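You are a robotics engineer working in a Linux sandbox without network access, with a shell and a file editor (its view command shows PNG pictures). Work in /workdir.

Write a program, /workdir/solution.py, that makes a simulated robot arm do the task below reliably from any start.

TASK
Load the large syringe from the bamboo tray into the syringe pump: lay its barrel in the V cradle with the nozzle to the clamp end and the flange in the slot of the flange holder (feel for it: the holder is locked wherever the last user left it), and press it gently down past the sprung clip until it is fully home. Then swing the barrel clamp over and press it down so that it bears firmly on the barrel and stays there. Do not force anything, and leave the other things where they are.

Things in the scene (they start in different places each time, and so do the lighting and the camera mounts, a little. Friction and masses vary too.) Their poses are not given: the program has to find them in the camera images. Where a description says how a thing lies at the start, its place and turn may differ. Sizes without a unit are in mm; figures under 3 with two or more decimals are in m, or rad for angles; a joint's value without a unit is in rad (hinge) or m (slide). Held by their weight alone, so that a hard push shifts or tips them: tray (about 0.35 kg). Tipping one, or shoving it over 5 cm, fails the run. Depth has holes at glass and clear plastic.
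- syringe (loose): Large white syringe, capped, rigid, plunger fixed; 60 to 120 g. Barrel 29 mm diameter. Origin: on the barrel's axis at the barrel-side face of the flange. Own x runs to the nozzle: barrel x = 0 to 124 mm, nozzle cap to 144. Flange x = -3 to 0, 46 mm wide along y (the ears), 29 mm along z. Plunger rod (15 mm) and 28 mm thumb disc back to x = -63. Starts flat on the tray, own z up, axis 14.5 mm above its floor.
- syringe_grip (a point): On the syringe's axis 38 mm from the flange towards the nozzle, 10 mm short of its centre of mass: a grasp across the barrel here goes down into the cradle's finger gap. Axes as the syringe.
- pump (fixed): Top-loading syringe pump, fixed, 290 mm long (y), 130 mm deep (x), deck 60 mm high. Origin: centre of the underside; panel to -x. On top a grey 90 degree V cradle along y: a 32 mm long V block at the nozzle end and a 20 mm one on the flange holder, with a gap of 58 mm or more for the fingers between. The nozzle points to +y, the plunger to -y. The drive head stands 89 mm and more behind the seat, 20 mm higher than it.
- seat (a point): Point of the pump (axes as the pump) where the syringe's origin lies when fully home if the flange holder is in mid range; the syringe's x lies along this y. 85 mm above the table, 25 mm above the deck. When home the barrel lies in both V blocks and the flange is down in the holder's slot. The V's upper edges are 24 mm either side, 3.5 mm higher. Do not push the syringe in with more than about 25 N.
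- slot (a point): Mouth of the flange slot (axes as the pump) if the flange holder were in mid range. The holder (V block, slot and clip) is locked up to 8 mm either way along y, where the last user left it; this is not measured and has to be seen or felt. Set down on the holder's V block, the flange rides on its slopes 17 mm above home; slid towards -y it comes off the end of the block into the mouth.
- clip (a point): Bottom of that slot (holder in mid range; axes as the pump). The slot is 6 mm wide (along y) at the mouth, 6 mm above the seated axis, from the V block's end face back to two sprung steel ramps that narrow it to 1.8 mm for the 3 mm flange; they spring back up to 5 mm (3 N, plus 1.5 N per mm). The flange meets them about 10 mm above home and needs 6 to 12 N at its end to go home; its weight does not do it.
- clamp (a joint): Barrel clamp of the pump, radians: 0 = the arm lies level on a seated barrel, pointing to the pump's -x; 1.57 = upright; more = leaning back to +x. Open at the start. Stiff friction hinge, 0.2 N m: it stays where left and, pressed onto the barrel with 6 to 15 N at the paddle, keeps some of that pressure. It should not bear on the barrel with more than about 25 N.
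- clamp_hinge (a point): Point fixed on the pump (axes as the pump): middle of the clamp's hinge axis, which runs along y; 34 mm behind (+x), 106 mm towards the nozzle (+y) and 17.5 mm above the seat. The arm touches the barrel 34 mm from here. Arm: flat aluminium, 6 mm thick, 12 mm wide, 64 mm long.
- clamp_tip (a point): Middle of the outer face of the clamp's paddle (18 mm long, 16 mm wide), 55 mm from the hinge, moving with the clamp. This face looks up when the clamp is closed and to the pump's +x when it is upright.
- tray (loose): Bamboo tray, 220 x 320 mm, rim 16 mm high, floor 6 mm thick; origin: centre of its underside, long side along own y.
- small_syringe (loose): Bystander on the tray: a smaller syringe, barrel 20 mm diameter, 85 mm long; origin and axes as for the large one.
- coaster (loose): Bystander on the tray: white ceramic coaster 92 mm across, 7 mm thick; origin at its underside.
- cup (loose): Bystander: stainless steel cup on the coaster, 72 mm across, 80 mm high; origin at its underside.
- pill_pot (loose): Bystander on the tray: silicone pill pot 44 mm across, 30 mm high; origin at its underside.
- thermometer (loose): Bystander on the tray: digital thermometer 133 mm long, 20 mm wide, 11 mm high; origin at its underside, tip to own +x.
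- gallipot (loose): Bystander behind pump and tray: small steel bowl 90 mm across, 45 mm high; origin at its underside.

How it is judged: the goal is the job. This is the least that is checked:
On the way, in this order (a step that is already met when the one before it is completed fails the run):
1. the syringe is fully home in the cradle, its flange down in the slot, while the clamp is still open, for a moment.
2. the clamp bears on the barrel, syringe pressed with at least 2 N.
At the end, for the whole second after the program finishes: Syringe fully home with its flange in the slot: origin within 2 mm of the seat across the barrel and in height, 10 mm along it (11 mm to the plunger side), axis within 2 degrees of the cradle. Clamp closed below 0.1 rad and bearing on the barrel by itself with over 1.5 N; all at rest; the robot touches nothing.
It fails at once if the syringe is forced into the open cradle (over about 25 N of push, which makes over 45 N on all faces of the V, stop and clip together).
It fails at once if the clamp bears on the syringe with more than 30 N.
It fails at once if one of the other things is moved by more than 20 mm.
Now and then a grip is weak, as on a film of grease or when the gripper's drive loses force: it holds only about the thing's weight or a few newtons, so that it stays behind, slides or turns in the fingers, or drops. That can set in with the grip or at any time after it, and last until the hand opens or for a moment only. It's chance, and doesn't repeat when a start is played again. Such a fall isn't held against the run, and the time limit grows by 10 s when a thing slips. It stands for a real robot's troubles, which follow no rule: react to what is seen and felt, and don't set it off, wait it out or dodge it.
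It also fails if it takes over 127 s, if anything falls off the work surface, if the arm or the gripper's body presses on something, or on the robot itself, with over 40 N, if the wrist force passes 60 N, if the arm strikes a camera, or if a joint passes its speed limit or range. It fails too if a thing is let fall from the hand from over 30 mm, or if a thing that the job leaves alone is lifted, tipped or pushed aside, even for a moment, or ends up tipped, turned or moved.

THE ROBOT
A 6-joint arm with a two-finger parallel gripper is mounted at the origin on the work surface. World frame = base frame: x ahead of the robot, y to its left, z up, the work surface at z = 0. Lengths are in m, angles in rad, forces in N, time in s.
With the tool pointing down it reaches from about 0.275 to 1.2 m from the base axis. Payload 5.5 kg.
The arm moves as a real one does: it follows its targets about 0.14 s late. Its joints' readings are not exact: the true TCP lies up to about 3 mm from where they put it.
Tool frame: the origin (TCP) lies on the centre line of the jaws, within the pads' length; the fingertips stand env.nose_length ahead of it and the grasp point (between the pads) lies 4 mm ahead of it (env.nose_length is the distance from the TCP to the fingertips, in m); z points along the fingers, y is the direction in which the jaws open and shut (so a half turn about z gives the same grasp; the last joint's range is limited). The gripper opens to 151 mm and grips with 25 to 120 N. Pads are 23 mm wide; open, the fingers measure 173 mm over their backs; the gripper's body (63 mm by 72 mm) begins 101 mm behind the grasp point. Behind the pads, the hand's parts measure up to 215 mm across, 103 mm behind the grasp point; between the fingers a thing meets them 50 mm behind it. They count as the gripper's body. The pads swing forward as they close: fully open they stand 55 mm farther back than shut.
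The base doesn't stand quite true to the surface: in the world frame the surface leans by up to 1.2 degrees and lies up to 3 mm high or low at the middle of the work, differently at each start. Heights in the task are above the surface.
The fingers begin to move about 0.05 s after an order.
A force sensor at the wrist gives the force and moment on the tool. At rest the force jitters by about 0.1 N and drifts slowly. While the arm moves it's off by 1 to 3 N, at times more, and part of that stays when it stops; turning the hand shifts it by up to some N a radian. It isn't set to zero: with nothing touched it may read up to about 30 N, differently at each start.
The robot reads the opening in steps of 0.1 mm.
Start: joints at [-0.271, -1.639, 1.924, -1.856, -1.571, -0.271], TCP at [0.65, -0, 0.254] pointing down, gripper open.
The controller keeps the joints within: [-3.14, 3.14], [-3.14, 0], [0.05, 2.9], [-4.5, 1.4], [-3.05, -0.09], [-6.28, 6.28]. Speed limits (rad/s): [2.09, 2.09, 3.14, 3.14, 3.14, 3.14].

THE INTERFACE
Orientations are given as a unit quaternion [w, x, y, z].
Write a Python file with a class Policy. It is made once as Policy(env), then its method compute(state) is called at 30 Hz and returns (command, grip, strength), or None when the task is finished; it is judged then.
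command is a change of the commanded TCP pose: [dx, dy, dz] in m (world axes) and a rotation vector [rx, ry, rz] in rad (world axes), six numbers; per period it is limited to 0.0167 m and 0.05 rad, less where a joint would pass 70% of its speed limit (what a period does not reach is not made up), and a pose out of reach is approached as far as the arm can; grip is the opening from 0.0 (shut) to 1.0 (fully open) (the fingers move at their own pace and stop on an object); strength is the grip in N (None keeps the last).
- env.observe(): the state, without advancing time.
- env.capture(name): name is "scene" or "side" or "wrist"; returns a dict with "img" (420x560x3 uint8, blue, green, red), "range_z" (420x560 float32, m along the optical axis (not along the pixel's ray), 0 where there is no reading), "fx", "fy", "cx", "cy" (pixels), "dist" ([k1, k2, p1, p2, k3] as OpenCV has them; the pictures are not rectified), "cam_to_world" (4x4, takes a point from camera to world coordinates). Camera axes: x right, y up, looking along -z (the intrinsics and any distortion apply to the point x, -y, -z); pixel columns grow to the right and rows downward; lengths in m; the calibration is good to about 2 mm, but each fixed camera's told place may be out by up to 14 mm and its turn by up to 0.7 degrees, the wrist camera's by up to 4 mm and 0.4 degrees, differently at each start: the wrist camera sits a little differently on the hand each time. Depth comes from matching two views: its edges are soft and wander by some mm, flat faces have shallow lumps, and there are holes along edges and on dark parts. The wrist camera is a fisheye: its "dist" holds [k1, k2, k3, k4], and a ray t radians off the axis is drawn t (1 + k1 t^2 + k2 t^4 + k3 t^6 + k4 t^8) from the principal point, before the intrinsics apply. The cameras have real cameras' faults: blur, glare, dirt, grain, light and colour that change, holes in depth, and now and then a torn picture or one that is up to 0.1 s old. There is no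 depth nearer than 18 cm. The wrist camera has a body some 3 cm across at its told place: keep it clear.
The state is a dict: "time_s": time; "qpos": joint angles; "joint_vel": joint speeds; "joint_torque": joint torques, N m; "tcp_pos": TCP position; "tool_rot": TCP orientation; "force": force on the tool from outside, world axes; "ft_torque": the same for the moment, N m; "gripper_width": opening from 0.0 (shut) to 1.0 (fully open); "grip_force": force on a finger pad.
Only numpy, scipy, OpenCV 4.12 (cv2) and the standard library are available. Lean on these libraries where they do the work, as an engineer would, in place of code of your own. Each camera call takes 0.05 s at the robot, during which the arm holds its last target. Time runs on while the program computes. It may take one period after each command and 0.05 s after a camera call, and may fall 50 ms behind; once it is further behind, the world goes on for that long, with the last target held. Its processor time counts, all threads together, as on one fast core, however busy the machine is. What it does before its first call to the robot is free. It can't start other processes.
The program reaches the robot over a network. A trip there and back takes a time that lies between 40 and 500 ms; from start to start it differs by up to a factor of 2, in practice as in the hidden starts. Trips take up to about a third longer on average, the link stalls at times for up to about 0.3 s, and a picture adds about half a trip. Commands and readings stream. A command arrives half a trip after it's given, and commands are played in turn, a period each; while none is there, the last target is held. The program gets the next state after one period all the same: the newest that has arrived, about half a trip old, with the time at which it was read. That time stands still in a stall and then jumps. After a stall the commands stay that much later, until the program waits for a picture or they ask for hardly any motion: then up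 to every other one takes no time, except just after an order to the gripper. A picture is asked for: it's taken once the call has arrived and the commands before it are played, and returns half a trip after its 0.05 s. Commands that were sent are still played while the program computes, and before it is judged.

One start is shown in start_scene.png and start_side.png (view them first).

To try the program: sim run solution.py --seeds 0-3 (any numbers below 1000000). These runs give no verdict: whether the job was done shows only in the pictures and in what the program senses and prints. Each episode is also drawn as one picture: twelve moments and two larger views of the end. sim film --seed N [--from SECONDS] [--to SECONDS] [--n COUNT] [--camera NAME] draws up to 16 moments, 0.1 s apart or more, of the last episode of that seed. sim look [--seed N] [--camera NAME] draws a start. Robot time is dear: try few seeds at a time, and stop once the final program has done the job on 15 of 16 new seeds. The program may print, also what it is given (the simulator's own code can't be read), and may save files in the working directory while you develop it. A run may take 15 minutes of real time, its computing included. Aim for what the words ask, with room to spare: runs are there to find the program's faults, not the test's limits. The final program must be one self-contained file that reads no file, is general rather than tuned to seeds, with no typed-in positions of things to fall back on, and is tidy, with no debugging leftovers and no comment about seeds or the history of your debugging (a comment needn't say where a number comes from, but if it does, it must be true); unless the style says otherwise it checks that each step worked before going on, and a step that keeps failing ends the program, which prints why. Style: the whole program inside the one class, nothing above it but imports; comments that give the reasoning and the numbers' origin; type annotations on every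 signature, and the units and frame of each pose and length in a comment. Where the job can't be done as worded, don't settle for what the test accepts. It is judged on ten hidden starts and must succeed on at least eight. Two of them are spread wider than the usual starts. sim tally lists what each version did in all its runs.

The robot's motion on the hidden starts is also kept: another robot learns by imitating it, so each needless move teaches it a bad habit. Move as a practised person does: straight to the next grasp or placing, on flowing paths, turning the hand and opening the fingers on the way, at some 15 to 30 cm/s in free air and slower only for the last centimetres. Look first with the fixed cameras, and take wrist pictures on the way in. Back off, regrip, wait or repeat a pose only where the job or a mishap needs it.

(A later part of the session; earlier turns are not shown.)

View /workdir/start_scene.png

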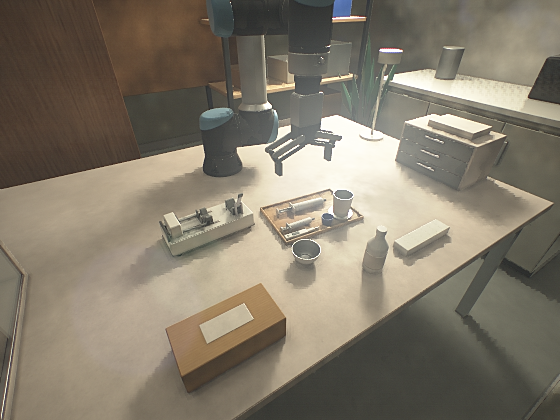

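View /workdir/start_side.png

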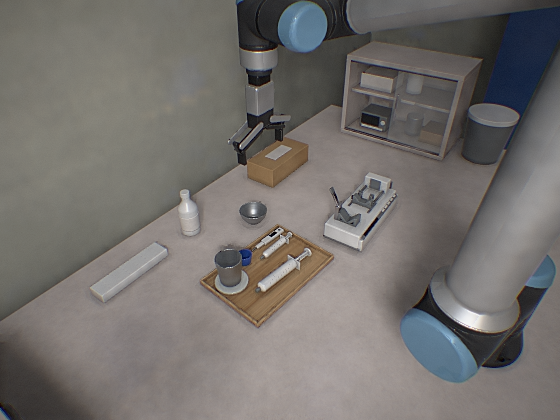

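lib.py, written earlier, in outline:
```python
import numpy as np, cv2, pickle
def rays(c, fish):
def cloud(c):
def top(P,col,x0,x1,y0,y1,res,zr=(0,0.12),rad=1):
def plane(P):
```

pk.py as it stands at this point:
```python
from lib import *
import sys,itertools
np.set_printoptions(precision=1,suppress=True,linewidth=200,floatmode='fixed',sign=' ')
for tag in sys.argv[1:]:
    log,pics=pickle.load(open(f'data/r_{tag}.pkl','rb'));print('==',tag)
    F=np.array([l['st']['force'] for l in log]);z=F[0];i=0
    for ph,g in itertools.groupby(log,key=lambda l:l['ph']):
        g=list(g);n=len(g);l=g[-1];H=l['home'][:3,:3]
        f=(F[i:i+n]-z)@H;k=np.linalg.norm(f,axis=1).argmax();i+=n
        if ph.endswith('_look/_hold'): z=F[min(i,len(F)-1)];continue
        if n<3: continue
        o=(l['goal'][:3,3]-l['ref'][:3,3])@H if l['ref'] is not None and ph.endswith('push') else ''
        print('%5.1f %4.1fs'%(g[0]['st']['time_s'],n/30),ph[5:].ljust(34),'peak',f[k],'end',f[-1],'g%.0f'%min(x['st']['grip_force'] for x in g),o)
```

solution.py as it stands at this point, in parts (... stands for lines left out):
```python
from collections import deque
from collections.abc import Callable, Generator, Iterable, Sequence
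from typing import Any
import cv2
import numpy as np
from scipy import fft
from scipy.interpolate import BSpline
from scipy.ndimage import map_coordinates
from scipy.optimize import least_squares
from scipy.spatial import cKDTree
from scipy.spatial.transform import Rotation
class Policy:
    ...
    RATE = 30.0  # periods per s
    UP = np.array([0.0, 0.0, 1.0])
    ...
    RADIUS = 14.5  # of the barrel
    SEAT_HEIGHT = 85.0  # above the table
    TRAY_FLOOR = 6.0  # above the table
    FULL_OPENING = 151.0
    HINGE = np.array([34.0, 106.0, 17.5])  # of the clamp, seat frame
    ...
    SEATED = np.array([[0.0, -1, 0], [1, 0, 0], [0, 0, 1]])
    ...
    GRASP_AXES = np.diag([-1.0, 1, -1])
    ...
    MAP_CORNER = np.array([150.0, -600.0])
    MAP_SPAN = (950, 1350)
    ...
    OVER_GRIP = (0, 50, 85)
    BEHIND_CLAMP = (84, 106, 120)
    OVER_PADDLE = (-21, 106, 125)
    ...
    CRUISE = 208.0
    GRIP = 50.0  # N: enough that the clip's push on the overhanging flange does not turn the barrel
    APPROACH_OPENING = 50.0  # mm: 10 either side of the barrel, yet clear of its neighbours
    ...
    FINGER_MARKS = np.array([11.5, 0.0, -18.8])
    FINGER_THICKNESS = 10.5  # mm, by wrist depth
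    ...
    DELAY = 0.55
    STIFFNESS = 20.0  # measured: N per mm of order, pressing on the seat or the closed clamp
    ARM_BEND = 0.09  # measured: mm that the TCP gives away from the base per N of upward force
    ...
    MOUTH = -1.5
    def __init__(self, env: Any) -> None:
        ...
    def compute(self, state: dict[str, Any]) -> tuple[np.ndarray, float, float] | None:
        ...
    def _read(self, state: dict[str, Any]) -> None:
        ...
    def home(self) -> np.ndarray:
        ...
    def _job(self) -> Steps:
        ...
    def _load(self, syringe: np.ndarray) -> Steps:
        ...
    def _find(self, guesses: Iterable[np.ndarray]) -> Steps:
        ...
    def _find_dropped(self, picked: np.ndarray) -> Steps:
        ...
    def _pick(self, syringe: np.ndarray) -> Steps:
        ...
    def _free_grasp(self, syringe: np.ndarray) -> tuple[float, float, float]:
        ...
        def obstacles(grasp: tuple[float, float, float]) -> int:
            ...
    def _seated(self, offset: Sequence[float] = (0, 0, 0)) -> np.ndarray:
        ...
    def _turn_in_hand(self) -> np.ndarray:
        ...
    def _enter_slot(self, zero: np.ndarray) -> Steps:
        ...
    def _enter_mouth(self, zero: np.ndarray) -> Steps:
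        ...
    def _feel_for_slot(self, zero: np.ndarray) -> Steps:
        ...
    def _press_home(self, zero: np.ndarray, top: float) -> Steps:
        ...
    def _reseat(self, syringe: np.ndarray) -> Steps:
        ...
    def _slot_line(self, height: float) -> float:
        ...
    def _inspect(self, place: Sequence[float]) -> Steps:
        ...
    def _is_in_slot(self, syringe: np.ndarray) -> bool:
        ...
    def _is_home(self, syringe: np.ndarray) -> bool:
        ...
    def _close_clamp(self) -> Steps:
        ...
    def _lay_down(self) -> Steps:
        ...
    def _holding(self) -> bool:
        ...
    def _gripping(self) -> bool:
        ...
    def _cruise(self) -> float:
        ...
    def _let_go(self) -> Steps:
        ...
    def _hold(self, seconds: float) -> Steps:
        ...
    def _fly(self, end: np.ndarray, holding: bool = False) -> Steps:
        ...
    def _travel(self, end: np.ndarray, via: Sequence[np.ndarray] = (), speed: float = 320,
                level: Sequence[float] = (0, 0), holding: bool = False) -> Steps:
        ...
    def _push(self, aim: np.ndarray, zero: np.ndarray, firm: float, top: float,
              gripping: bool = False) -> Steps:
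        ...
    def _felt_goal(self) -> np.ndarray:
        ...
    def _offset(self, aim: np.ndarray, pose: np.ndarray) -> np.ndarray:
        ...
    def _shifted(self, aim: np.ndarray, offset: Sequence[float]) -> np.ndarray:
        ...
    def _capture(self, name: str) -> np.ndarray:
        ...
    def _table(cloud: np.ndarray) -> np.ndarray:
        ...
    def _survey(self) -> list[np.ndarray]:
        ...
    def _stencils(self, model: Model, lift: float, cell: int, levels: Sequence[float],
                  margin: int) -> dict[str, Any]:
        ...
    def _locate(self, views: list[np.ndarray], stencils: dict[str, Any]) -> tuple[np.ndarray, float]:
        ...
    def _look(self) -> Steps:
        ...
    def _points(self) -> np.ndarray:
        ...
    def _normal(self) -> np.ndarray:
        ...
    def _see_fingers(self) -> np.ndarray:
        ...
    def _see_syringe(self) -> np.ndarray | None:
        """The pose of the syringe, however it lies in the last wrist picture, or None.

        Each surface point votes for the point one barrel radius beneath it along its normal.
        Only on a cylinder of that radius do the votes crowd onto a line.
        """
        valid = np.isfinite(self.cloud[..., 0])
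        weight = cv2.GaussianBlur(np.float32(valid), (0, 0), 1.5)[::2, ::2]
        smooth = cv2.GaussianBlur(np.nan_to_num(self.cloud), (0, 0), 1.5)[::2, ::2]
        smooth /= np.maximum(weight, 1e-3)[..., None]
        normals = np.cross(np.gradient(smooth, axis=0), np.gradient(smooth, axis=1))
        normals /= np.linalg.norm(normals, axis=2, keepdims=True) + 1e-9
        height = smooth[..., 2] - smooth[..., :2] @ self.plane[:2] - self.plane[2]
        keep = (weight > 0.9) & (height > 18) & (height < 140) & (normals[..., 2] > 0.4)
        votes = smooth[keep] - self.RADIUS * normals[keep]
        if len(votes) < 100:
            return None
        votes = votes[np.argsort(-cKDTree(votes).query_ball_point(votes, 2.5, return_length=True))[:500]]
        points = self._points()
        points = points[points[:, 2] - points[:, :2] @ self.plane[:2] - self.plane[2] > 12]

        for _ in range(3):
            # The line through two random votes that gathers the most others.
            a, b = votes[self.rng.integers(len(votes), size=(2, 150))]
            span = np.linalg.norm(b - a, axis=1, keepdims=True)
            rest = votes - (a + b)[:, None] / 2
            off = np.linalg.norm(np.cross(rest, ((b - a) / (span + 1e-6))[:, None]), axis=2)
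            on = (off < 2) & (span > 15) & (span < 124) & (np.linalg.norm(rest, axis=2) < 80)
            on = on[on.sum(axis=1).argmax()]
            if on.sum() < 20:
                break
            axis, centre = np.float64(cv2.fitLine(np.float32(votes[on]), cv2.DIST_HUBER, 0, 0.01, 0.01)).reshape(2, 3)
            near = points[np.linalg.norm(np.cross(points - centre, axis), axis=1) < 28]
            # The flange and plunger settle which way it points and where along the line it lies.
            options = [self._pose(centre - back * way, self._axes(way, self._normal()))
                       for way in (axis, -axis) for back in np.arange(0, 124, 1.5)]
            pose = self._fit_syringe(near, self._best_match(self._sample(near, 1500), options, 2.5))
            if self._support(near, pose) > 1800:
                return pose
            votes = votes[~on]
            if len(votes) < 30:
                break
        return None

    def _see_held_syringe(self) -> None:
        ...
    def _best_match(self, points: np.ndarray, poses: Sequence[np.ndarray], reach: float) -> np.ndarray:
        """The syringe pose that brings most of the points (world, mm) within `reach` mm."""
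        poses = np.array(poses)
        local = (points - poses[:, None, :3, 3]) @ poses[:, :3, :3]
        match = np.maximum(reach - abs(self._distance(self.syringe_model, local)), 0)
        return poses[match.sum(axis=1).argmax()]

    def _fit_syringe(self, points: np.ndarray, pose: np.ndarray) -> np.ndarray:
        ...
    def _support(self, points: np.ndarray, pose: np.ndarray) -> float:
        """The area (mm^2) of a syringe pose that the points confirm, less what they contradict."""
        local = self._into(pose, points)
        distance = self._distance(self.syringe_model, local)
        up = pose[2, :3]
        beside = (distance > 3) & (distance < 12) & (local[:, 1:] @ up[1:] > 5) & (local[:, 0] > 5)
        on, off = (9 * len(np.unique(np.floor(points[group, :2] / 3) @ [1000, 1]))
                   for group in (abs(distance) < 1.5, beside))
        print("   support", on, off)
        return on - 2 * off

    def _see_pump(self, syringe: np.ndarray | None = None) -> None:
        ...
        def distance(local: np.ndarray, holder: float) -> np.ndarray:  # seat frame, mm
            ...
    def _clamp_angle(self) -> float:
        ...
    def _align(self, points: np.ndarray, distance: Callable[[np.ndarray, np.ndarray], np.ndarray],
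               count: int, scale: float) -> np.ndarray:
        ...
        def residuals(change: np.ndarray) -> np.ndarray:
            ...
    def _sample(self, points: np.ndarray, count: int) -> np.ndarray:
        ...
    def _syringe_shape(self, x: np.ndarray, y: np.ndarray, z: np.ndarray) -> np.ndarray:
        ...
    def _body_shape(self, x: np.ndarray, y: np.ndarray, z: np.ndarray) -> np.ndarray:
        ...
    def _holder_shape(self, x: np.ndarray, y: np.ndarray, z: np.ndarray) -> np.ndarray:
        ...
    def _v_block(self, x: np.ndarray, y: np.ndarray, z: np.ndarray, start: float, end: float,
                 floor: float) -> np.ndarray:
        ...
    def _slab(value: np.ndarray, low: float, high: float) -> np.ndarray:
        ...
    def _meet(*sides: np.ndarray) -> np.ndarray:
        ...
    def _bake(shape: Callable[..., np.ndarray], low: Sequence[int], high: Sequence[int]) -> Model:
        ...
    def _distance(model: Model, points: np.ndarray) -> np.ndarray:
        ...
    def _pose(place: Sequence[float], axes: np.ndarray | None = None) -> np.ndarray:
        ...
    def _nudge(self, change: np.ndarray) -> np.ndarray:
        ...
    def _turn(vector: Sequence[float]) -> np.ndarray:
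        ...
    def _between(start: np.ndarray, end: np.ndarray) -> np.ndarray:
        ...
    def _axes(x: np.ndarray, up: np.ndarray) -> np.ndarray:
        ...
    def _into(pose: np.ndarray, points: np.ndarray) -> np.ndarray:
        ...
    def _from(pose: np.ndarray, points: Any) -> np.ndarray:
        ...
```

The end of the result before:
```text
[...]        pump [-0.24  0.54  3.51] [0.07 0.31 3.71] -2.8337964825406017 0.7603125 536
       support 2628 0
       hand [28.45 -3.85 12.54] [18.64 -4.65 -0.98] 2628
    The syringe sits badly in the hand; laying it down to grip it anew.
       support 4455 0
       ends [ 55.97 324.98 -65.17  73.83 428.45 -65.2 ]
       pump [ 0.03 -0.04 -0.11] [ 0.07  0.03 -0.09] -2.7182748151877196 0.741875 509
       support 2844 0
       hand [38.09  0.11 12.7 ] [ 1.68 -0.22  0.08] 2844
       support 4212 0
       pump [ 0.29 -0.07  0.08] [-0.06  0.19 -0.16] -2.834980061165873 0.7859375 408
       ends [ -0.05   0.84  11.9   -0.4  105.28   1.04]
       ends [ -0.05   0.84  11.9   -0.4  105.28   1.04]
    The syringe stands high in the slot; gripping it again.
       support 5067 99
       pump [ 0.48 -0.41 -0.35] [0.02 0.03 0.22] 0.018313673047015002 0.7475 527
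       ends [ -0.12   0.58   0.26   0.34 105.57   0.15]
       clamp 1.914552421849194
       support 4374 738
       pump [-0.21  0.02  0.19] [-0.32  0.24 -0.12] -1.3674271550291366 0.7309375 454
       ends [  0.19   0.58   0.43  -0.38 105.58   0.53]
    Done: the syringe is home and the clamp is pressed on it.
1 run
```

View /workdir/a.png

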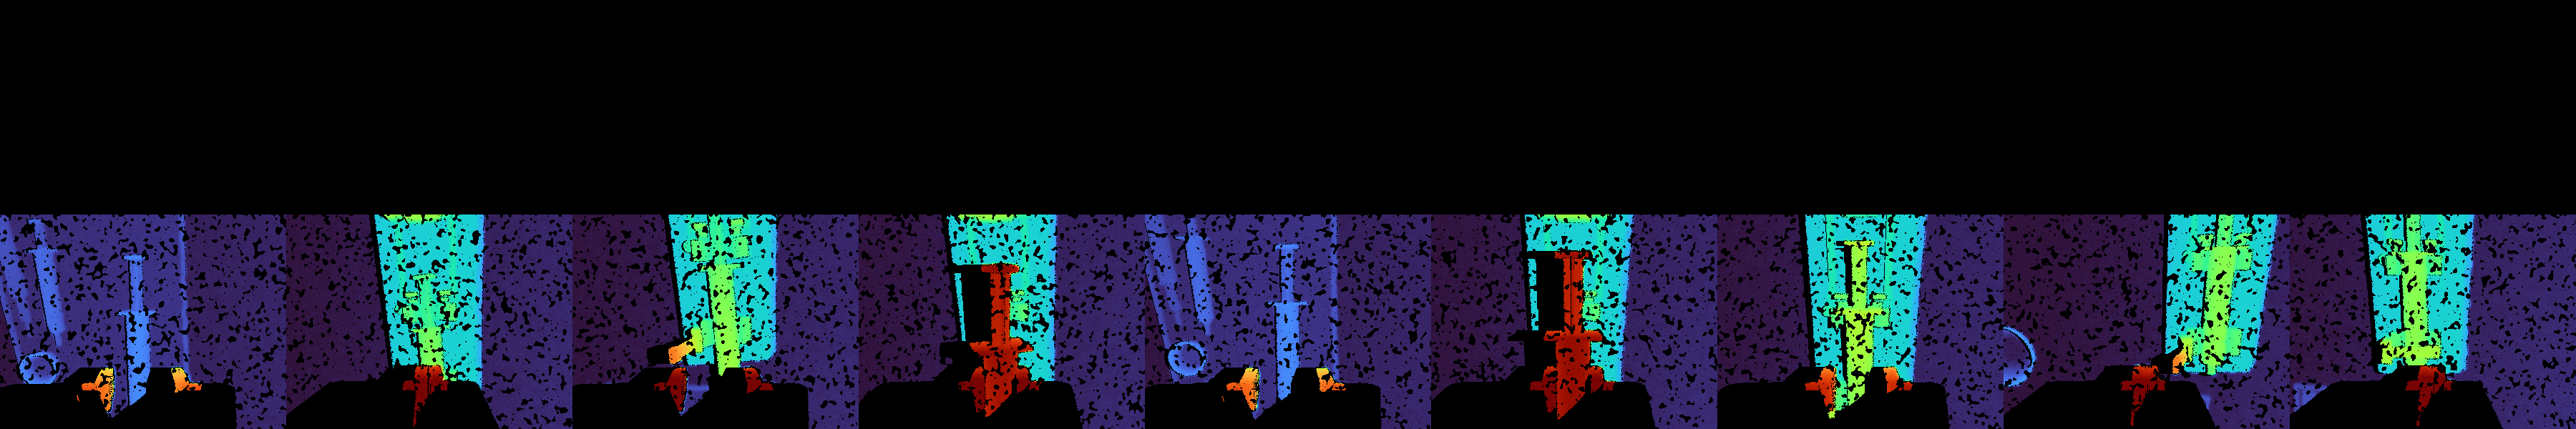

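```bash
cd /workdir; python3 - <<'E'
s=open('solution.py').read()
s=s.replace("""        match = np.maximum(reach - abs(self._distance(self.syringe_model, local)), 0)
""","""        distance = self._distance(self.syringe_model, local)
        # No point can be seen deep inside the syringe: those count against the pose.
        match = np.maximum(1 - abs(distance) / reach, 0) - 2 * (distance < -reach - 1)
""")
open('solution.py','w').write(s)
E
cat > t4.py <<'E'
from lib import *
import time,solution,sys
np.set_printoptions(precision=2,suppress=True,linewidth=200)
class E:
    nose_length=.022
    def capture(s,n): return s.d
    def observe(s): return s.st
e=E();p=solution.Policy(e);cv2.setNumThreads(1)
log,pics=pickle.load(open(f'data/r_7462.pkl','rb'));H=log[-1]['home'];p.seat=H
W=[x for x in pics if x[0]=='wrist']
for k in (0,1,2,6,7,8):
    e.d,e.st=W[k][1:];list(p._look())
    for i in range(3):
        S=p._see_syringe()
        if S is not None: print(k,p._into(H,S[:3,3]),np.degrees(p._between(p._pose([0,0,0],p._axes(S[:3,0],p._normal())),S))@S[:3,:3])
    if k==2:
        Q=p._into(H,p._points());Q=Q[(abs(Q[:,0])<40)&(Q[:,2]>-30)&(Q[:,2]<40)]
        cv2.imwrite('a.png',np.vstack([scat(Q[:,[1,2]],(-60,160),(-30,30),6),scat(Q[Q[:,2]>-8][:,[1,0]],(-60,160),(-40,40),6)]))
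E
python3 t4.py | grep -v support
```

View /workdir/a.png

```text
   fingers [ 11.16  -2.8  -18.97]
0 [ 55.12 326.05 -63.51] [-1.02 -0.   -0.  ]
0 [ 55.15 326.07 -63.49] [-0.13  0.   -0.  ]
0 [ 55.07 326.1  -63.52] [ 2.43 -0.    0.  ]
1 [ 0.79 30.44 -4.82] [-14.25   0.     0.  ]
1 [-49.96  28.38 -38.29] [5.1 0.  0. ]
1 [ 0.78 30.46 -4.83] [-15.07  -0.     0.  ]
2 [ 1.39 30.2  -4.93] [-13.52   0.     0.  ]
2 [ 1.49 30.19 -4.94] [-12.53   0.     0.  ]
2 [ 1.44 30.2  -4.94] [-13.21   0.     0.  ]
6 [-0.36  1.16 12.06] [-0.45  0.    0.  ]
6 [-0.31  1.17 12.05] [-0.5 -0.  -0. ]
6 [-0.32  1.16 12.08] [-0.47 -0.    0.  ]
7 [ 0.24 -1.18  0.12] [-2.92  0.    0.  ]
7 [ 0.19  0.06 -0.03] [-1.25 -0.   -0.  ]
7 [ 0.21 -0.07  0.07] [-1.33 -0.    0.  ]
8 [0.19 0.95 0.4 ] [ 0.22 -0.    0.  ]
8 [0.36 0.95 0.36] [ 0.32 -0.    0.  ]
8 [0.31 0.36 0.41] [-1.14 -0.    0.  ]
```

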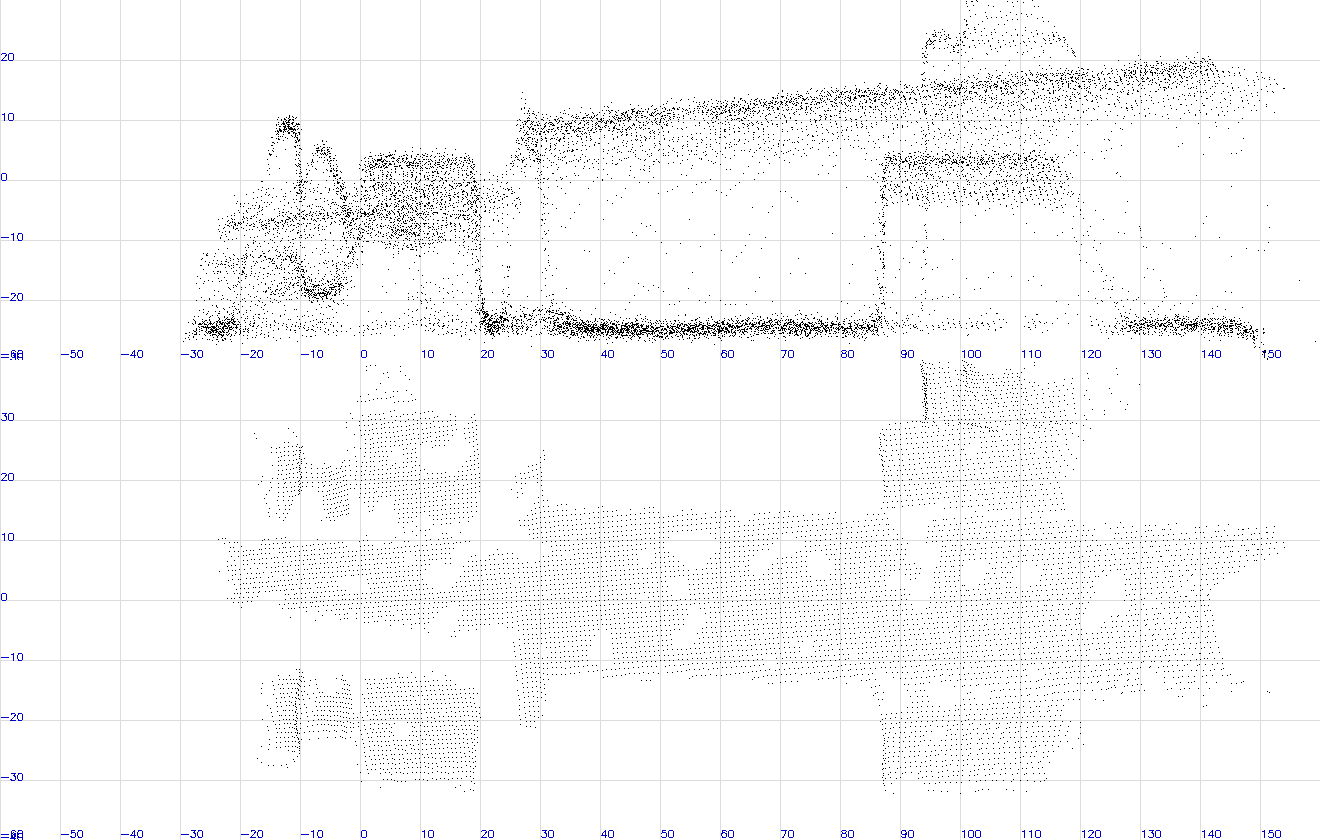

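```bash
cd /workdir; python3 - <<'E'
s=open('solution.py').read()
s=s.replace("""            if self._support(near, pose) > 1800:
""","""            # The pump's rounded edges can pass for a barrel, but their axis lies inside the pump.
            clear = self._distance(self.body_model, self._into(self.seat, self._from(pose, [[60, 0, 0]])))
            if clear[0] > 5 and self._support(near, pose) > 1800:
""")
open('solution.py','w').write(s)
E
python3 t4.py | grep -v support | head -8
cat > tilt.py <<'E'

_B2 = Policy
class Policy(_B2):
    def _pick(s,S):
        if not hasattr(s,'again'):
            s.again=1
            f=s._free_grasp; s._free_grasp=lambda u:(38,50,4)
            S=S@s._pose([38,0,0],s._turn([0,-0.65,0]))@s._pose([-38,0,0])
            r=yield from super()._pick(S); s._free_grasp=f
            return r
        return (yield from super()._pick(S))
E
F='paddle|drawn|fingers'
cat solution.py hook.py tilt.py > dev.py; sim run dev.py --seeds 6 | grep -v -E "$F"; python3 pk.py 1720; sim film --seed 6 --from 9 --to 19 --n 12 --camera side
```

```text
   fingers [ 11.16  -2.8  -18.97]
0 [ 55.12 326.05 -63.51] [-1.02 -0.   -0.  ]
0 [ 55.15 326.07 -63.49] [-0.13  0.   -0.  ]
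0 [ 55.07 326.1  -63.52] [ 2.43 -0.    0.  ]
1 [ 0.79 30.44 -4.82] [-14.25   0.     0.  ]
1 [ 0.79 30.44 -4.86] [-15.39  -0.     0.  ]
1 [ 0.9  30.44 -4.8 ] [-13.41   0.    -0.  ]
2 [ 1.53 30.2  -4.99] [-13.32   0.     0.  ]
seed 6: ran (30.27 s, 1.12 s of it while the program computed)
  peaks (forces smoothed over 0.04 s; joint_speed as a share of its limit): {'wrist_N': 10.65, 'joint_speed': 0.48}
  printed:
    TAG 1720
       locate [555. 261.  85.] -0.06228879104136577 3.3999333
       locate [ 520.  -242.5   20.5] 0.8847956942034945 3.0542698
       support 4815 0
       ends [   0.02 -502.    -60.15   60.12 -415.91  -60.97]
    The syringe slipped out of the hand.
       support 4887 0
       ends [   2.05 -503.12  -60.26   58.5  -414.59  -60.92]
       pump [-4.23  2.43  5.49] [0.35 0.31 0.29] 4.257300155242777 0.7859375 487
       support 2979 0
       hand [38.82 -0.07 12.8 ] [ 0.32  0.06 -0.05] 2979
       support 5211 99
       pump [-0.13 -0.22 -0.41] [-0.09 -0.09 -0.05] 6.9686393135051645 0.7584375 469
       ends [  0.21   0.1    0.35   0.2  105.1    0.39]
       clamp 1.8224919791461145
       support 4365 774
       pump [0.44 0.66 0.29] [-0.03  0.12 -0.02] 6.639845398736348 0.7125 431
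       ends [ -0.34   0.01   0.33  -0.31 105.01   0.26]
    Done: the syringe is home and the clamp is pressed on it.
1 run
== 1720
  0.0  2.4s _find/_fly/_travel                 peak [ 0.2 -3.0 -0.2] end [ 0.6 -2.6 -0.1] g0 
  3.7  1.1s _load/_pick/_pick/_travel          peak [-0.8 -3.7 -1.6] end [-0.8 -3.7 -1.6] g0 
  5.4  0.1s _load/_pick/_pick/_hold            peak [-1.1 -3.2 -1.5] end [ 0.1 -2.1 -0.4] g0 
  5.5  0.6s _load/_pick/_pick                  peak [ 0.1  0.7  4.0] end [ 0.1  0.7  4.0] g0 
  6.1  1.1s _load/_fly/_travel                 peak [-0.2  0.4  7.0] end [ 0.7 -0.1 -0.8] g0 
  7.2  0.6s _load/_find_dropped/_find/_fly/_travel peak [ 1.1  0.9  1.9] end [-0.6 -1.5  0.3] g0 
  8.1  0.9s _load/_pick/_pick/_travel          peak [-0.7 -1.5 -0.6] end [-0.7 -1.5 -0.6] g0 
  9.7  0.1s _load/_pick/_pick/_hold            peak [-1.4 -1.1 -0.7] end [-0.2 -1.2 -0.1] g0 
  9.8  0.6s _load/_pick/_pick                  peak [-2.5 -0.2  6.8] end [-2.5 -0.2  6.8] g0 
 10.4  3.2s _load/_fly/_travel                 peak [-1.2 -0.5  5.3] end [-0.2  0.7 -1.7] g33 
 13.9  0.8s _load/_enter_slot/_travel          peak [ 0.3  0.4  0.9] end [-0.3  0.2  0.1] g51 
 15.5  2.1s _load/_enter_slot/_enter_mouth     peak [-0.2 -1.0 -1.3] end [-0.1  0.9  0.3] g51 
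 17.5  3.0s _load/_press_home/_push            peak [-5.0  0.1 10.4] end [-3.0 -0.1  9.1] g51 [-1.1 -0.7 -0.4]
 20.6  0.1s _load/_press_home/_let_go/_hold    peak [-2.9 -0.1  9.2] end [-3.0 -0.1  9.2] g52 
 20.7  1.2s _load/_press_home/_inspect         peak [-3.3 -0.2 10.1] end [ 0.1  0.2  2.1] g0 
 22.1  2.0s _close_clamp/_travel               peak [ 5.8 -0.5  4.4] end [ 3.2  0.0  1.1] g0 
 24.9  2.0s _close_clamp/_push                 peak [-1.1 -1.1  8.3] end [-1.1 -1.1  8.3] g1 [ 0.4 -0.0 -1.5]
 26.9  0.8s _inspect                           peak [-2.0 -1.6 10.2] end [-0.0 -0.5 -0.8] g0 
picture: /workdir/pics/part_1_6.png
```

```bash
cd /workdir; python3 - <<'E'
s=open('tilt.py').read()
s=s.replace("            s.again=1\n","")+"""
    def _lay_down(s):
        s.again=1
        yield from super()._lay_down()
"""
open('tilt.py','w').write(s)
E
F='paddle|drawn|fingers'
cat solution.py hook.py tilt.py > dev.py; sim run dev.py --seeds 6 | grep -v -E "$F"; python3 pk.py 1720; sim film --seed 6 --from 9 --to 19 --n 12 --camera scene
```

```text
seed 6: ran (37.47 s, 1.27 s of it while the program computed)
  peaks (forces smoothed over 0.04 s; joint_speed as a share of its limit): {'wrist_N': 10.87, 'joint_speed': 0.48}
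  printed:
    TAG 1720
       locate [555. 261.  85.] -0.06228879104136577 3.3999333
       locate [ 520.  -242.5   20.5] 0.8847956942034945 3.0542698
       support 4842 0
       ends [  -0.01 -501.88  -60.81   60.19 -415.86  -61.33]
       pump [-4.57  1.91  4.82] [0.23 0.19 0.26] 4.1163989321560965 0.8153896961690885 478
       support 2259 9
       hand [28.5   0.11 14.46] [  0.5  -37.42   1.42] 2241
    The syringe sits badly in the hand; laying it down to grip it anew.
       support 5058 0
       ends [   4.38 -506.68  -63.79   64.7  -420.74  -64.45]
       pump [0.24 0.35 0.09] [0.17 0.05 0.17] 4.501759572685221 0.785 471
       support 2952 0
       hand [38.69 -0.09 12.99] [ 0.36 -0.23 -0.08] 2952
       support 5247 189
       pump [ 0.01 -0.37 -0.51] [-0.12  0.02 -0.18] 6.691285205494093 0.7509375 431
       ends [  0.11  -1.02   0.35  -0.07 103.98   0.31]
       clamp 1.8167321126334568
       support 4338 801
       pump [0.55 0.65 0.38] [ 0.01  0.11 -0.01] 6.272587133322471 0.694375 419
       ends [ -0.36   0.69   0.21  -0.57 105.69   0.22]
    Done: the syringe is home and the clamp is pressed on it.
1 run
== 1720
  0.0  2.4s _find/_fly/_travel                 peak [ 0.1 -3.5  0.2] end [ 0.0 -2.7  0.2] g0 
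  3.7  1.1s _load/_pick/_pick/_travel          peak [-0.4 -2.9 -1.9] end [-0.4 -2.9 -1.9] g0 
  5.4  0.1s _load/_pick/_pick/_hold            peak [-0.6 -3.3 -1.8] end [ 0.6 -1.7 -0.6] g0 
  5.5  0.6s _load/_pick/_pick                  peak [-1.3  0.5  7.2] end [-1.3  0.5  7.2] g0 
  6.1  3.2s _load/_fly/_travel                 peak [-0.6  0.7  9.9] end [ 1.8  1.1 -0.9] g44 
  9.6  3.0s _load/_lay_down/_lay_down/_fly/_travel peak [-0.6 -2.7  2.0] end [-0.7 -2.0 -0.9] g50 
 13.4  0.5s _load/_lay_down/_lay_down/_travel  peak [-1.3 -1.5 -1.0] end [-0.3 -1.2  0.4] g50 
 13.9  0.2s _load/_lay_down/_lay_down/_hold    peak [-0.4 -1.2  0.3] end [-0.6 -1.0 -0.4] g50 
 14.1  0.1s _load/_lay_down/_lay_down/_let_go/_hold peak [-0.6 -1.0  0.4] end [-0.3 -0.7 -0.1] g50 
 14.2  0.6s _load/_lay_down/_lay_down/_travel  peak [-0.4 -1.2 -0.5] end [-0.7 -0.9 -0.1] g0 
 14.9  0.7s _load/_find/_fly/_travel           peak [-2.4 -2.6 -1.3] end [-1.5 -2.3 -1.0] g0 
 15.8  0.9s _load/_pick/_pick/_travel          peak [-1.6 -0.4 -3.0] end [-1.5 -0.4 -2.4] g0 
 17.4  0.1s _load/_pick/_pick/_hold            peak [-1.3  0.2 -1.6] end [-0.5  0.1  0.4] g0 
 17.5  0.7s _load/_pick/_pick                  peak [-2.0  0.3  5.7] end [-2.0  0.3  5.7] g0 
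 18.2  3.2s _load/_fly/_travel                 peak [-3.2  0.9  9.0] end [-0.2  1.1 -1.9] g32 
 21.7  0.8s _load/_enter_slot/_travel          peak [ 0.1 -0.4  1.1] end [ 0.1 -0.3 -0.4] g51 
 23.3  2.0s _load/_enter_slot/_enter_mouth     peak [-0.3  1.4  1.4] end [-0.3  1.4  1.4] g51 
 25.4  3.2s _load/_press_home/_push            peak [-4.6 -0.6 10.3] end [-2.9 -0.1  8.9] g51 [-1.1 -0.7 -0.7]
 28.6  0.1s _load/_press_home/_let_go/_hold    peak [-2.7 -0.2  9.4] end [-2.7 -0.2  9.4] g52 
 28.7  1.2s _load/_press_home/_inspect         peak [-3.6 -0.7 11.1] end [-0.3 -0.9  0.9] g0 
 30.1  2.0s _close_clamp/_travel               peak [ 5.4 -0.1  5.0] end [ 3.3  0.4  1.1] g0 
 32.9  1.2s _close_clamp/_push                 peak [-0.9 -1.6  8.6] end [-0.9 -1.6  8.6] g1 [ 0.4  0.0 -0.8]
 34.1  0.8s _inspect                           peak [-1.6 -1.7 10.1] end [-0.7  0.4 -1.0] g0 
picture: /workdir/pics/part_2_6.png
```

```bash
cd /workdir; cat > t5.py <<'E'
from lib import *
import glob
from scipy.spatial.transform import Rotation as R
for f in glob.glob('data/r_*.pkl'):
    log,pics=pickle.load(open(f,'rb'));o=[];g=[]
    for n,c,st in pics:
        if n!='wrist':continue
        r=R.from_quat(st['tool_rot'],scalar_first=True)
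        o.append(1000*r.inv().apply(c['cam_to_world'][:3,3]-st['tcp_pos']))
        l=[l for l in log if l['st']['time_s']<st['time_s']-0.01 and l['ph'].endswith('_look/_hold')][-1]
        g.append(np.linalg.norm(l['goal'][:3,3]-1000*st['tcp_pos']))
    print(f,np.ptp(o,axis=0).round(2),np.round(g,2))
E
python3 t5.py; sed -n 1,330p solution.py
```

```text
data/r_2325.pkl [0.31 0.24 0.2 ] [0.01 0.09 0.01 0.01]
data/r_7645.pkl [0.32 0.28 0.35] [0.01 0.13 0.02 0.02 0.01]
data/r_1720.pkl [0.56 0.25 0.4 ] [0.   0.11 0.03 0.12 0.01 0.01]
data/r_8950.pkl [0.22 0.26 0.22] [0.   0.09 0.01 0.01]
data/r_0013.pkl [0.17 0.27 0.32] [0.01 0.03 0.11 0.03 0.02]
data/r_5261.pkl [0.52 0.27 0.32] [0.01 0.1  0.02 0.02 0.02 0.01]
data/r_7462.pkl [0.39 0.38 0.32] [0.01 0.01 0.01 0.08 0.01 0.08 0.01 0.02 0.01]
data/r_3680.pkl [0.22 0.29 0.37] [0.01 0.01 0.1  0.01 0.01]
from collections import deque
from collections.abc import Callable, Generator, Iterable, Sequence
from typing import Any

import cv2
import numpy as np
from scipy import fft
from scipy.interpolate import BSpline
from scipy.ndimage import map_coordinates
from scipy.optimize import least_squares
from scipy.spatial import cKDTree
from scipy.spatial.transform import Rotation


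class Policy:
    """Loads the large syringe into the pump and closes the barrel clamp on it.

    The fixed cameras tell roughly where things are. One wrist picture on the way to the syringe
    sets the grasp. A second, over the pump, shows the held syringe and the flange holder
    together, so the camera's own error cancels. Touch takes over for the last 25 mm. Only depth
    is used, because the wrist camera's colour picture is at times black.

    Units: mm, rad, N and s; m only where the robot is read or commanded. A pose is a 4x4 matrix
    from a thing's frame to the world frame, unless its comment names another frame. Frames:
      syringe  origin at the flange's barrel-side face, x to the nozzle, y along the ears;
      seat     origin at the seat, x to the pump's back, y to the nozzle end, z up;
      home     the seat frame shifted along y to where the flange holder is locked;
      tool     origin at the TCP, z along the fingers, y along the jaws, x to the wrist camera.
    Steps that move the robot are generators which yield the TCP pose for each period.
    """

    Steps = Generator[np.ndarray, None, Any]
    Model = tuple[np.ndarray, np.ndarray]  # signed distances on a 1 mm grid, and its low corner

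    RATE = 30.0  # periods per s
    UP = np.array([0.0, 0.0, 1.0])

    # Sizes given with the task, mm.
    RADIUS = 14.5  # of the barrel
    SEAT_HEIGHT = 85.0  # above the table
    TRAY_FLOOR = 6.0  # above the table
    FULL_OPENING = 151.0
    HINGE = np.array([34.0, 106.0, 17.5])  # of the clamp, seat frame
    # The syringe's axes in the seat frame when it is home.
    SEATED = np.array([[0.0, -1, 0], [1, 0, 0], [0, 0, 1]])
    # The tool's axes in the syringe's frame: down, with the camera over the plunger, from where
    # it sees the flange.
    GRASP_AXES = np.diag([-1.0, 1, -1])

    # The fixed cameras' height maps cover the arm's reach (world x, y in mm). The span has 150 mm
    # to spare, so that the circular correlation does not join opposite edges.
    MAP_CORNER = np.array([150.0, -600.0])
    MAP_SPAN = (950, 1350)

    # TCP places for a look into the cradle, seat frame, mm. Each is where the next move begins.
    OVER_GRIP = (0, 50, 85)
    BEHIND_CLAMP = (84, 106, 120)
    OVER_PADDLE = (-21, 106, 125)
    # TCP height above the table for crossing, mm: the upright clamp reaches 167, and a held
    # syringe hangs 25 below the TCP.
    CRUISE = 208.0
    GRIP = 50.0  # N: enough that the clip's push on the overhanging flange does not turn the barrel
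    APPROACH_OPENING = 50.0  # mm: 10 either side of the barrel, yet clear of its neighbours
    # Measured by wrist depth, tool frame, mm: a finger's front face (x) and, at that opening,
    # its pad's upper shoulder (z).
    FINGER_MARKS = np.array([11.5, 0.0, -18.8])
    FINGER_THICKNESS = 10.5  # mm, by wrist depth

    # From an order to its effect in the readings: a network trip and the arm's 0.14 s, as measured.
    DELAY = 0.55
    STIFFNESS = 20.0  # measured: N per mm of order, pressing on the seat or the closed clamp
    ARM_BEND = 0.09  # measured: mm that the TCP gives away from the base per N of upward force
    # The 3 mm flange is aimed at the middle of the 6 mm mouth (home y, mm).
    MOUTH = -1.5

    def __init__(self, env: Any) -> None:
        self.env = env
        self.nose = 1000 * env.nose_length  # TCP to shut fingertips, mm
        self.rng = np.random.default_rng(0)
        self.rays: dict[str, np.ndarray] = {}  # per camera: each pixel's point at unit depth
        self.syringe_model = self._bake(self._syringe_shape, (-80, -40, -40), (160, 40, 40))
        self.body_model = self._bake(self._body_shape, (-100, -165, -85), (85, 180, 40))
        self.holder_model = self._bake(self._holder_shape, (-55, -40, -40), (55, 45, 30))
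        # The levels part table / deck / blocks / air, and floor / rod / barrel / air.
        self.pump_stencils = self._stencils(self.body_model, self.SEAT_HEIGHT, 6, (30, 76, 118), 30)
        self.syringe_stencils = self._stencils(
            self.syringe_model, self.TRAY_FLOOR + self.RADIUS, 5, (13, 23, 48), 22)

        self.goal: np.ndarray | None = None  # commanded TCP pose
        self.orders: deque[tuple[float, np.ndarray]] = deque(maxlen=60)  # (reading's time, goal)
        self.opening = self.FULL_OPENING  # ordered, mm
        self.strength = self.GRIP  # ordered, N
        self.camera_error: np.ndarray | None = None  # of wrist points, tool frame, mm
        self.plane = np.zeros(3)  # the table: world z = plane . (x, y, 1), mm
        self.cloud = np.empty((0, 0, 3))  # the last wrist picture's points, world, mm
        self.seat = np.eye(4)  # pose of the seat frame
        self.holder = 0.0  # the flange holder's offset along seat y, mm
        self.hand = np.eye(4)  # pose of the tool in the held syringe's frame
        self.last_held = np.eye(4)  # TCP pose when the syringe was last felt in the hand
        self.spot = np.eye(4)  # the syringe's first pose: a free place to lay it down again
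        self.steps = self._job()

    def compute(self, state: dict[str, Any]) -> tuple[np.ndarray, float, float] | None:
        self._read(state)
        if self.goal is None:
            self.goal = self.tcp
        try:
            goal = next(self.steps)  # TCP pose
        except StopIteration:
            return None
        except RuntimeError as reason:
            print(f"Stopped: {reason}.")
            return None
        command = np.r_[(goal[:3, 3] - self.goal[:3, 3]) / 1000, self._between(self.goal, goal)]
        self.goal = goal
        self.orders.append((self.time, goal))
        return command, self.opening / self.FULL_OPENING, self.strength

    def _read(self, state: dict[str, Any]) -> None:
        axes = Rotation.from_quat(np.roll(state["tool_rot"], -1)).as_matrix()
        self.tcp = self._pose(1000 * np.asarray(state["tcp_pos"]), axes)  # measured TCP pose
        self.time = state["time_s"]
        self.force = np.asarray(state["force"], float)  # world axes, N, not zeroed
        self.width = self.FULL_OPENING * state["gripper_width"]  # mm
        self.grip_force = state["grip_force"]  # N
        self.wrist_angle = state["qpos"][5]  # rad

    @property
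    def home(self) -> np.ndarray:
        """Pose of the home frame."""
        return self.seat @ self._pose([0, self.holder, 0])

    # ------------------------------------------------------------------ the job

    def _job(self) -> Steps:
        views = self._survey()
        self.seat, score = self._locate(views, self.pump_stencils)
        if score < 2.2:
            raise RuntimeError("the fixed cameras do not show the pump")
        syringe = yield from self._find([self._locate(views, self.syringe_stencils)[0]])  # pose
        self.spot = syringe

        tries = 0
        while not self._is_home(syringe):
            tries += 1
            if tries > 7:
                raise RuntimeError("the syringe is still not home after seven tries")
            step = self._reseat if self._is_in_slot(syringe) else self._load
            syringe = yield from step(syringe)

        for _ in range(3):
            pressed = yield from self._close_clamp()
            syringe = yield from self._inspect(self.OVER_PADDLE)
            if not self._is_home(syringe):
                raise RuntimeError("the syringe left its seat under the clamp")
            if pressed and self._clamp_angle() < 0.1:
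                print("Done: the syringe is home and the clamp is pressed on it.")
                return
        raise RuntimeError("the clamp does not stay down on the barrel")

    def _load(self, syringe: np.ndarray) -> Steps:
        """Takes the syringe from its pose to the cradle; returns the pose it is then seen in."""
        if not (yield from self._pick(syringe)):
            print("The grip did not take.")
            yield from self._let_go()
            return (yield from self._find([syringe]))

        # Hovering 15 mm towards the nozzle shows the holder beside the thin plunger rod.
        hover = self.home @ self._pose([0, 15 + self.hand[0, 3], self.CRUISE - self.SEAT_HEIGHT],
                                       self.SEATED @ self.GRASP_AXES)  # TCP pose
        for _ in range(3):
            yield from self._fly(hover, holding=True)
            if self._holding():
                yield from self._look()
            if not self._holding():
                print("The syringe slipped out of the hand.")
                return (yield from self._find_dropped(syringe))
            self._see_pump()
            self._see_held_syringe()
            # The 23 mm pads must fit between the V blocks, and the tilted hand above the deck.
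            if not 34 < self.hand[0, 3] < 63 or np.linalg.norm(self._turn_in_hand()) > 0.45:
                print("The syringe sits badly in the hand; laying it down to grip it anew.")
                yield from self._lay_down()
                return (yield from self._find([self.spot]))
            zero = self.force  # N; the arm has just stood still for a picture
            if (yield from self._enter_slot(zero)):
                return (yield from self._press_home(zero, top=0.9))
            print("The flange did not enter the slot; looking again.")
        raise RuntimeError("the flange does not find the slot")

    def _find(self, guesses: Iterable[np.ndarray]) -> Steps:
        """Looks down on each guessed pose of the syringe in turn; returns its true pose."""
        for guess in guesses:
            view = self._pose(guess[:3, 3], self._axes(guess[:3, 0] * [1, 1, 0], self.UP))
            view = view @ self._pose([53, 0, 125], self.GRASP_AXES)  # TCP pose, whole syringe in view
            if np.linalg.norm((self._into(self.seat, view[:3, 3]) - self.HINGE)[:2]) < 130:
                view[2, 3] = max(view[2, 3], self._cruise())
            self.opening = self.APPROACH_OPENING
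            yield from self._fly(view)
            for _ in range(2):
                yield from self._look()
                syringe = self._see_syringe()  # pose
                if syringe is not None:
                    return syringe
        raise RuntimeError("the syringe is nowhere to be seen")

    def _find_dropped(self, picked: np.ndarray) -> Steps:
        """Finds a syringe that was picked up at the given pose and then lost; returns its pose."""
        fell = self.last_held @ np.linalg.inv(self.hand)  # the syringe's pose when last felt
        if np.linalg.norm(fell[:3, 3] - picked[:3, 3]) < 60:
            guesses = [picked]
        else:
            # The fixed cameras' stencil only fits a syringe that lies flat on the tray or table.
            seen, score = self._locate(self._survey(), self.syringe_stencils)
            fell[2, 3] = self.seat[2, 3]
            guesses = [seen, fell] if score > 2.7 else [fell, seen]
        cradle = self.home @ self._pose([0, 0, 0], self.SEATED)
        return (yield from self._find(guesses + [fell @ self._pose([-120, 0, 0]), cradle, self.spot]))

    def _pick(self, syringe: np.ndarray) -> Steps:
        """Grips the barrel of the syringe at the given pose; returns whether the grip took."""
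        upright = self._pose(syringe[:3, 3], self._axes(syringe[:3, 0], self._normal()))  # pose
        along, self.opening, reach = self._free_grasp(upright)
        # Gripping the barrel, the pads stand 1 mm short of their shut length.
        grasp = upright @ self._pose([along, 0, self.nose - 1 - reach], self.GRASP_AXES)  # TCP pose
        self.hand = np.linalg.inv(syringe) @ grasp @ self._pose([0, 0, -0.8])
        # If the hand has far to go or to turn, it does so before it comes down.
        far = (np.linalg.norm(self._between(self.goal, grasp)) > 0.4
               or np.linalg.norm((grasp - self.goal)[:2, 3]) > 50)
        above = self._from(grasp, [0, 0, -110 if far else -45])  # world, mm
        yield from self._travel(grasp, [above], speed=220, level=(0, 90 if far else 25))
        # The pads swing forward as they squeeze and would drive the syringe into the tray: close
        # the last millimetres gently, and rise by that swing meanwhile.
        yield from self._hold(0.1)
        for done in np.linspace(0, 1, 10):
            self.opening = 33 - 11 * done
            yield grasp @ self._pose([0, 0, -0.8 * done])
        self.opening = 0.0
        for _ in range(int(1.2 * self.RATE)):
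            yield self.goal
            if self._gripping():
                return self.width < 32
        return False

    def _free_grasp(self, syringe: np.ndarray) -> tuple[float, float, float]:
        """The grasp on the syringe (pose) whose fingers meet least in the last wrist picture.

        Returns, in mm: its place along the barrel, the opening, and how far the fingertips reach
        below the axis (9 leaves 5.5 to the floor). All places fit the cradle's finger gap.
        """
        x, y, z = self._into(syringe, self._points()).T
        near = (abs(x - 50) < 45) & (abs(y) < 75) & (z > -12) & (z < 85)
        x, y, z = x[near], abs(y[near]), z[near]

        def obstacles(grasp: tuple[float, float, float]) -> int:
            along, opening, reach = grasp
            fingers = (abs(x - along) < 13.5) & (abs(y - opening / 2 - 5) < 7) & (z > -reach - 1)
            links = (abs(x - along) < 25) & (z > 40)
            return max(np.count_nonzero(fingers | links), 15)  # a few stray points mean nothing

        return min(((along, opening, reach) for reach in (9, 4) for along in (38, 46, 54, 60)
                    for opening in (self.APPROACH_OPENING, 39)), key=obstacles)

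    def _seated(self, offset: Sequence[float] = (0, 0, 0)) -> np.ndarray:
        """The TCP pose that holds the syringe level at an offset from home (seat axes, mm)."""
        return self.home @ self._pose(offset, self.SEATED) @ self.hand

    def _turn_in_hand(self) -> np.ndarray:
        """The hand's turn away from a square grasp, as a rotation vector in syringe axes."""
        return self._between(self._pose([0, 0, 0], self.GRASP_AXES), self.hand)

    def _enter_slot(self, zero: np.ndarray) -> Steps:
        """Brings the flange into the slot, by sight and if need be by feel; returns whether it is in.

        zero: the free force reading, world axes, N.
        """
        self.ref = self._seated()
        # The flange's lower edge reaches the top of the clip 20.5 mm above home.
        yield from self._travel(self._seated([0, self.MOUTH, 23]), [self._seated([0, self.MOUTH, 65])[:3, 3]],
                                speed=200, level=(0, 20), holding=True)
        for _ in range(4):
            if (yield from self._enter_mouth(zero)):
                return True
            height = self._offset(self._seated(), self.tcp)[2]  # mm above home
            if height > 24 or not self._holding():
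                return False
            if height > 18:
                print("The flange stands on the clip; moving it forward.")
                corner = self._seated([0, self.MOUTH, 23])[:3, 3]  # world, mm
                self.holder += 2.5
                yield from self._travel(self._seated([0, self.MOUTH, 23]), [corner], speed=30)
            else:
                print("The flange stands on the V block; feeling for the slot.")
                if not (yield from self._feel_for_slot(zero)):
                    return False
        return False

    def _enter_mouth(self, zero: np.ndarray) -> Steps:
        """Lowers the flange past the clip's top (20.5 mm above home) and the V's slopes (17 mm).

        Returns False if it is held up. zero: the free force reading, world axes, N.
        """
        height = self._offset(self._seated(), self.goal)[2]  # ordered, mm above home
        for _ in range(int(5 * self.RATE)):
            felt = max(self._offset(self._seated(), pose)[2] for pose in (self._felt_goal(), self.tcp))
            _, along, up = (self.force - zero) @ self.seat[:3, :3]  # seat axes, N
            # The clip's steep ramps push as much along the barrel as up; an obstacle only up.
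            if up - max(along, 0) > 3.5:
                return False
            if felt < 14.5:
                return True
            # The overhanging flange gives at some 4 N/mm, so a lead of 3.2 mm stays under 15 N.
            height = max(height - 6 / self.RATE, min(felt, 22) - 3.2, 10)  # 6 mm/s
            yield self._seated([0, self.MOUTH, height])
        return False

    def _feel_for_slot(self, zero: np.ndarray) -> Steps:
        """Slides a flange that stands on the V block back until it meets the sprung clip.

        Returns whether it was felt. zero: the free force reading, world axes, N.
        """
        height = 18.7  # mm above home: off the V's slopes, but below the top of the clip
        yield from self._travel(self._seated([0, self.MOUTH, height]), speed=20)
        for back in np.arange(0, 18, 4 / self.RATE):  # the holder's range is 16 mm; 4 mm/s
            yield self._seated([0, self.MOUTH - back, height])
            _, along, up = (self.force - zero) @ self.seat[:3, :3]  # seat axes, N
            if along > max(up, 2):  # the clip is preloaded with 3 N
                # At this height the ramp meets the flange 2.5 mm behind its home.
                self.holder += self._offset(self._seated(), self.tcp)[1] + 2.7
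                yield from self._travel(self._seated([0, self.MOUTH, height]), speed=20)
```

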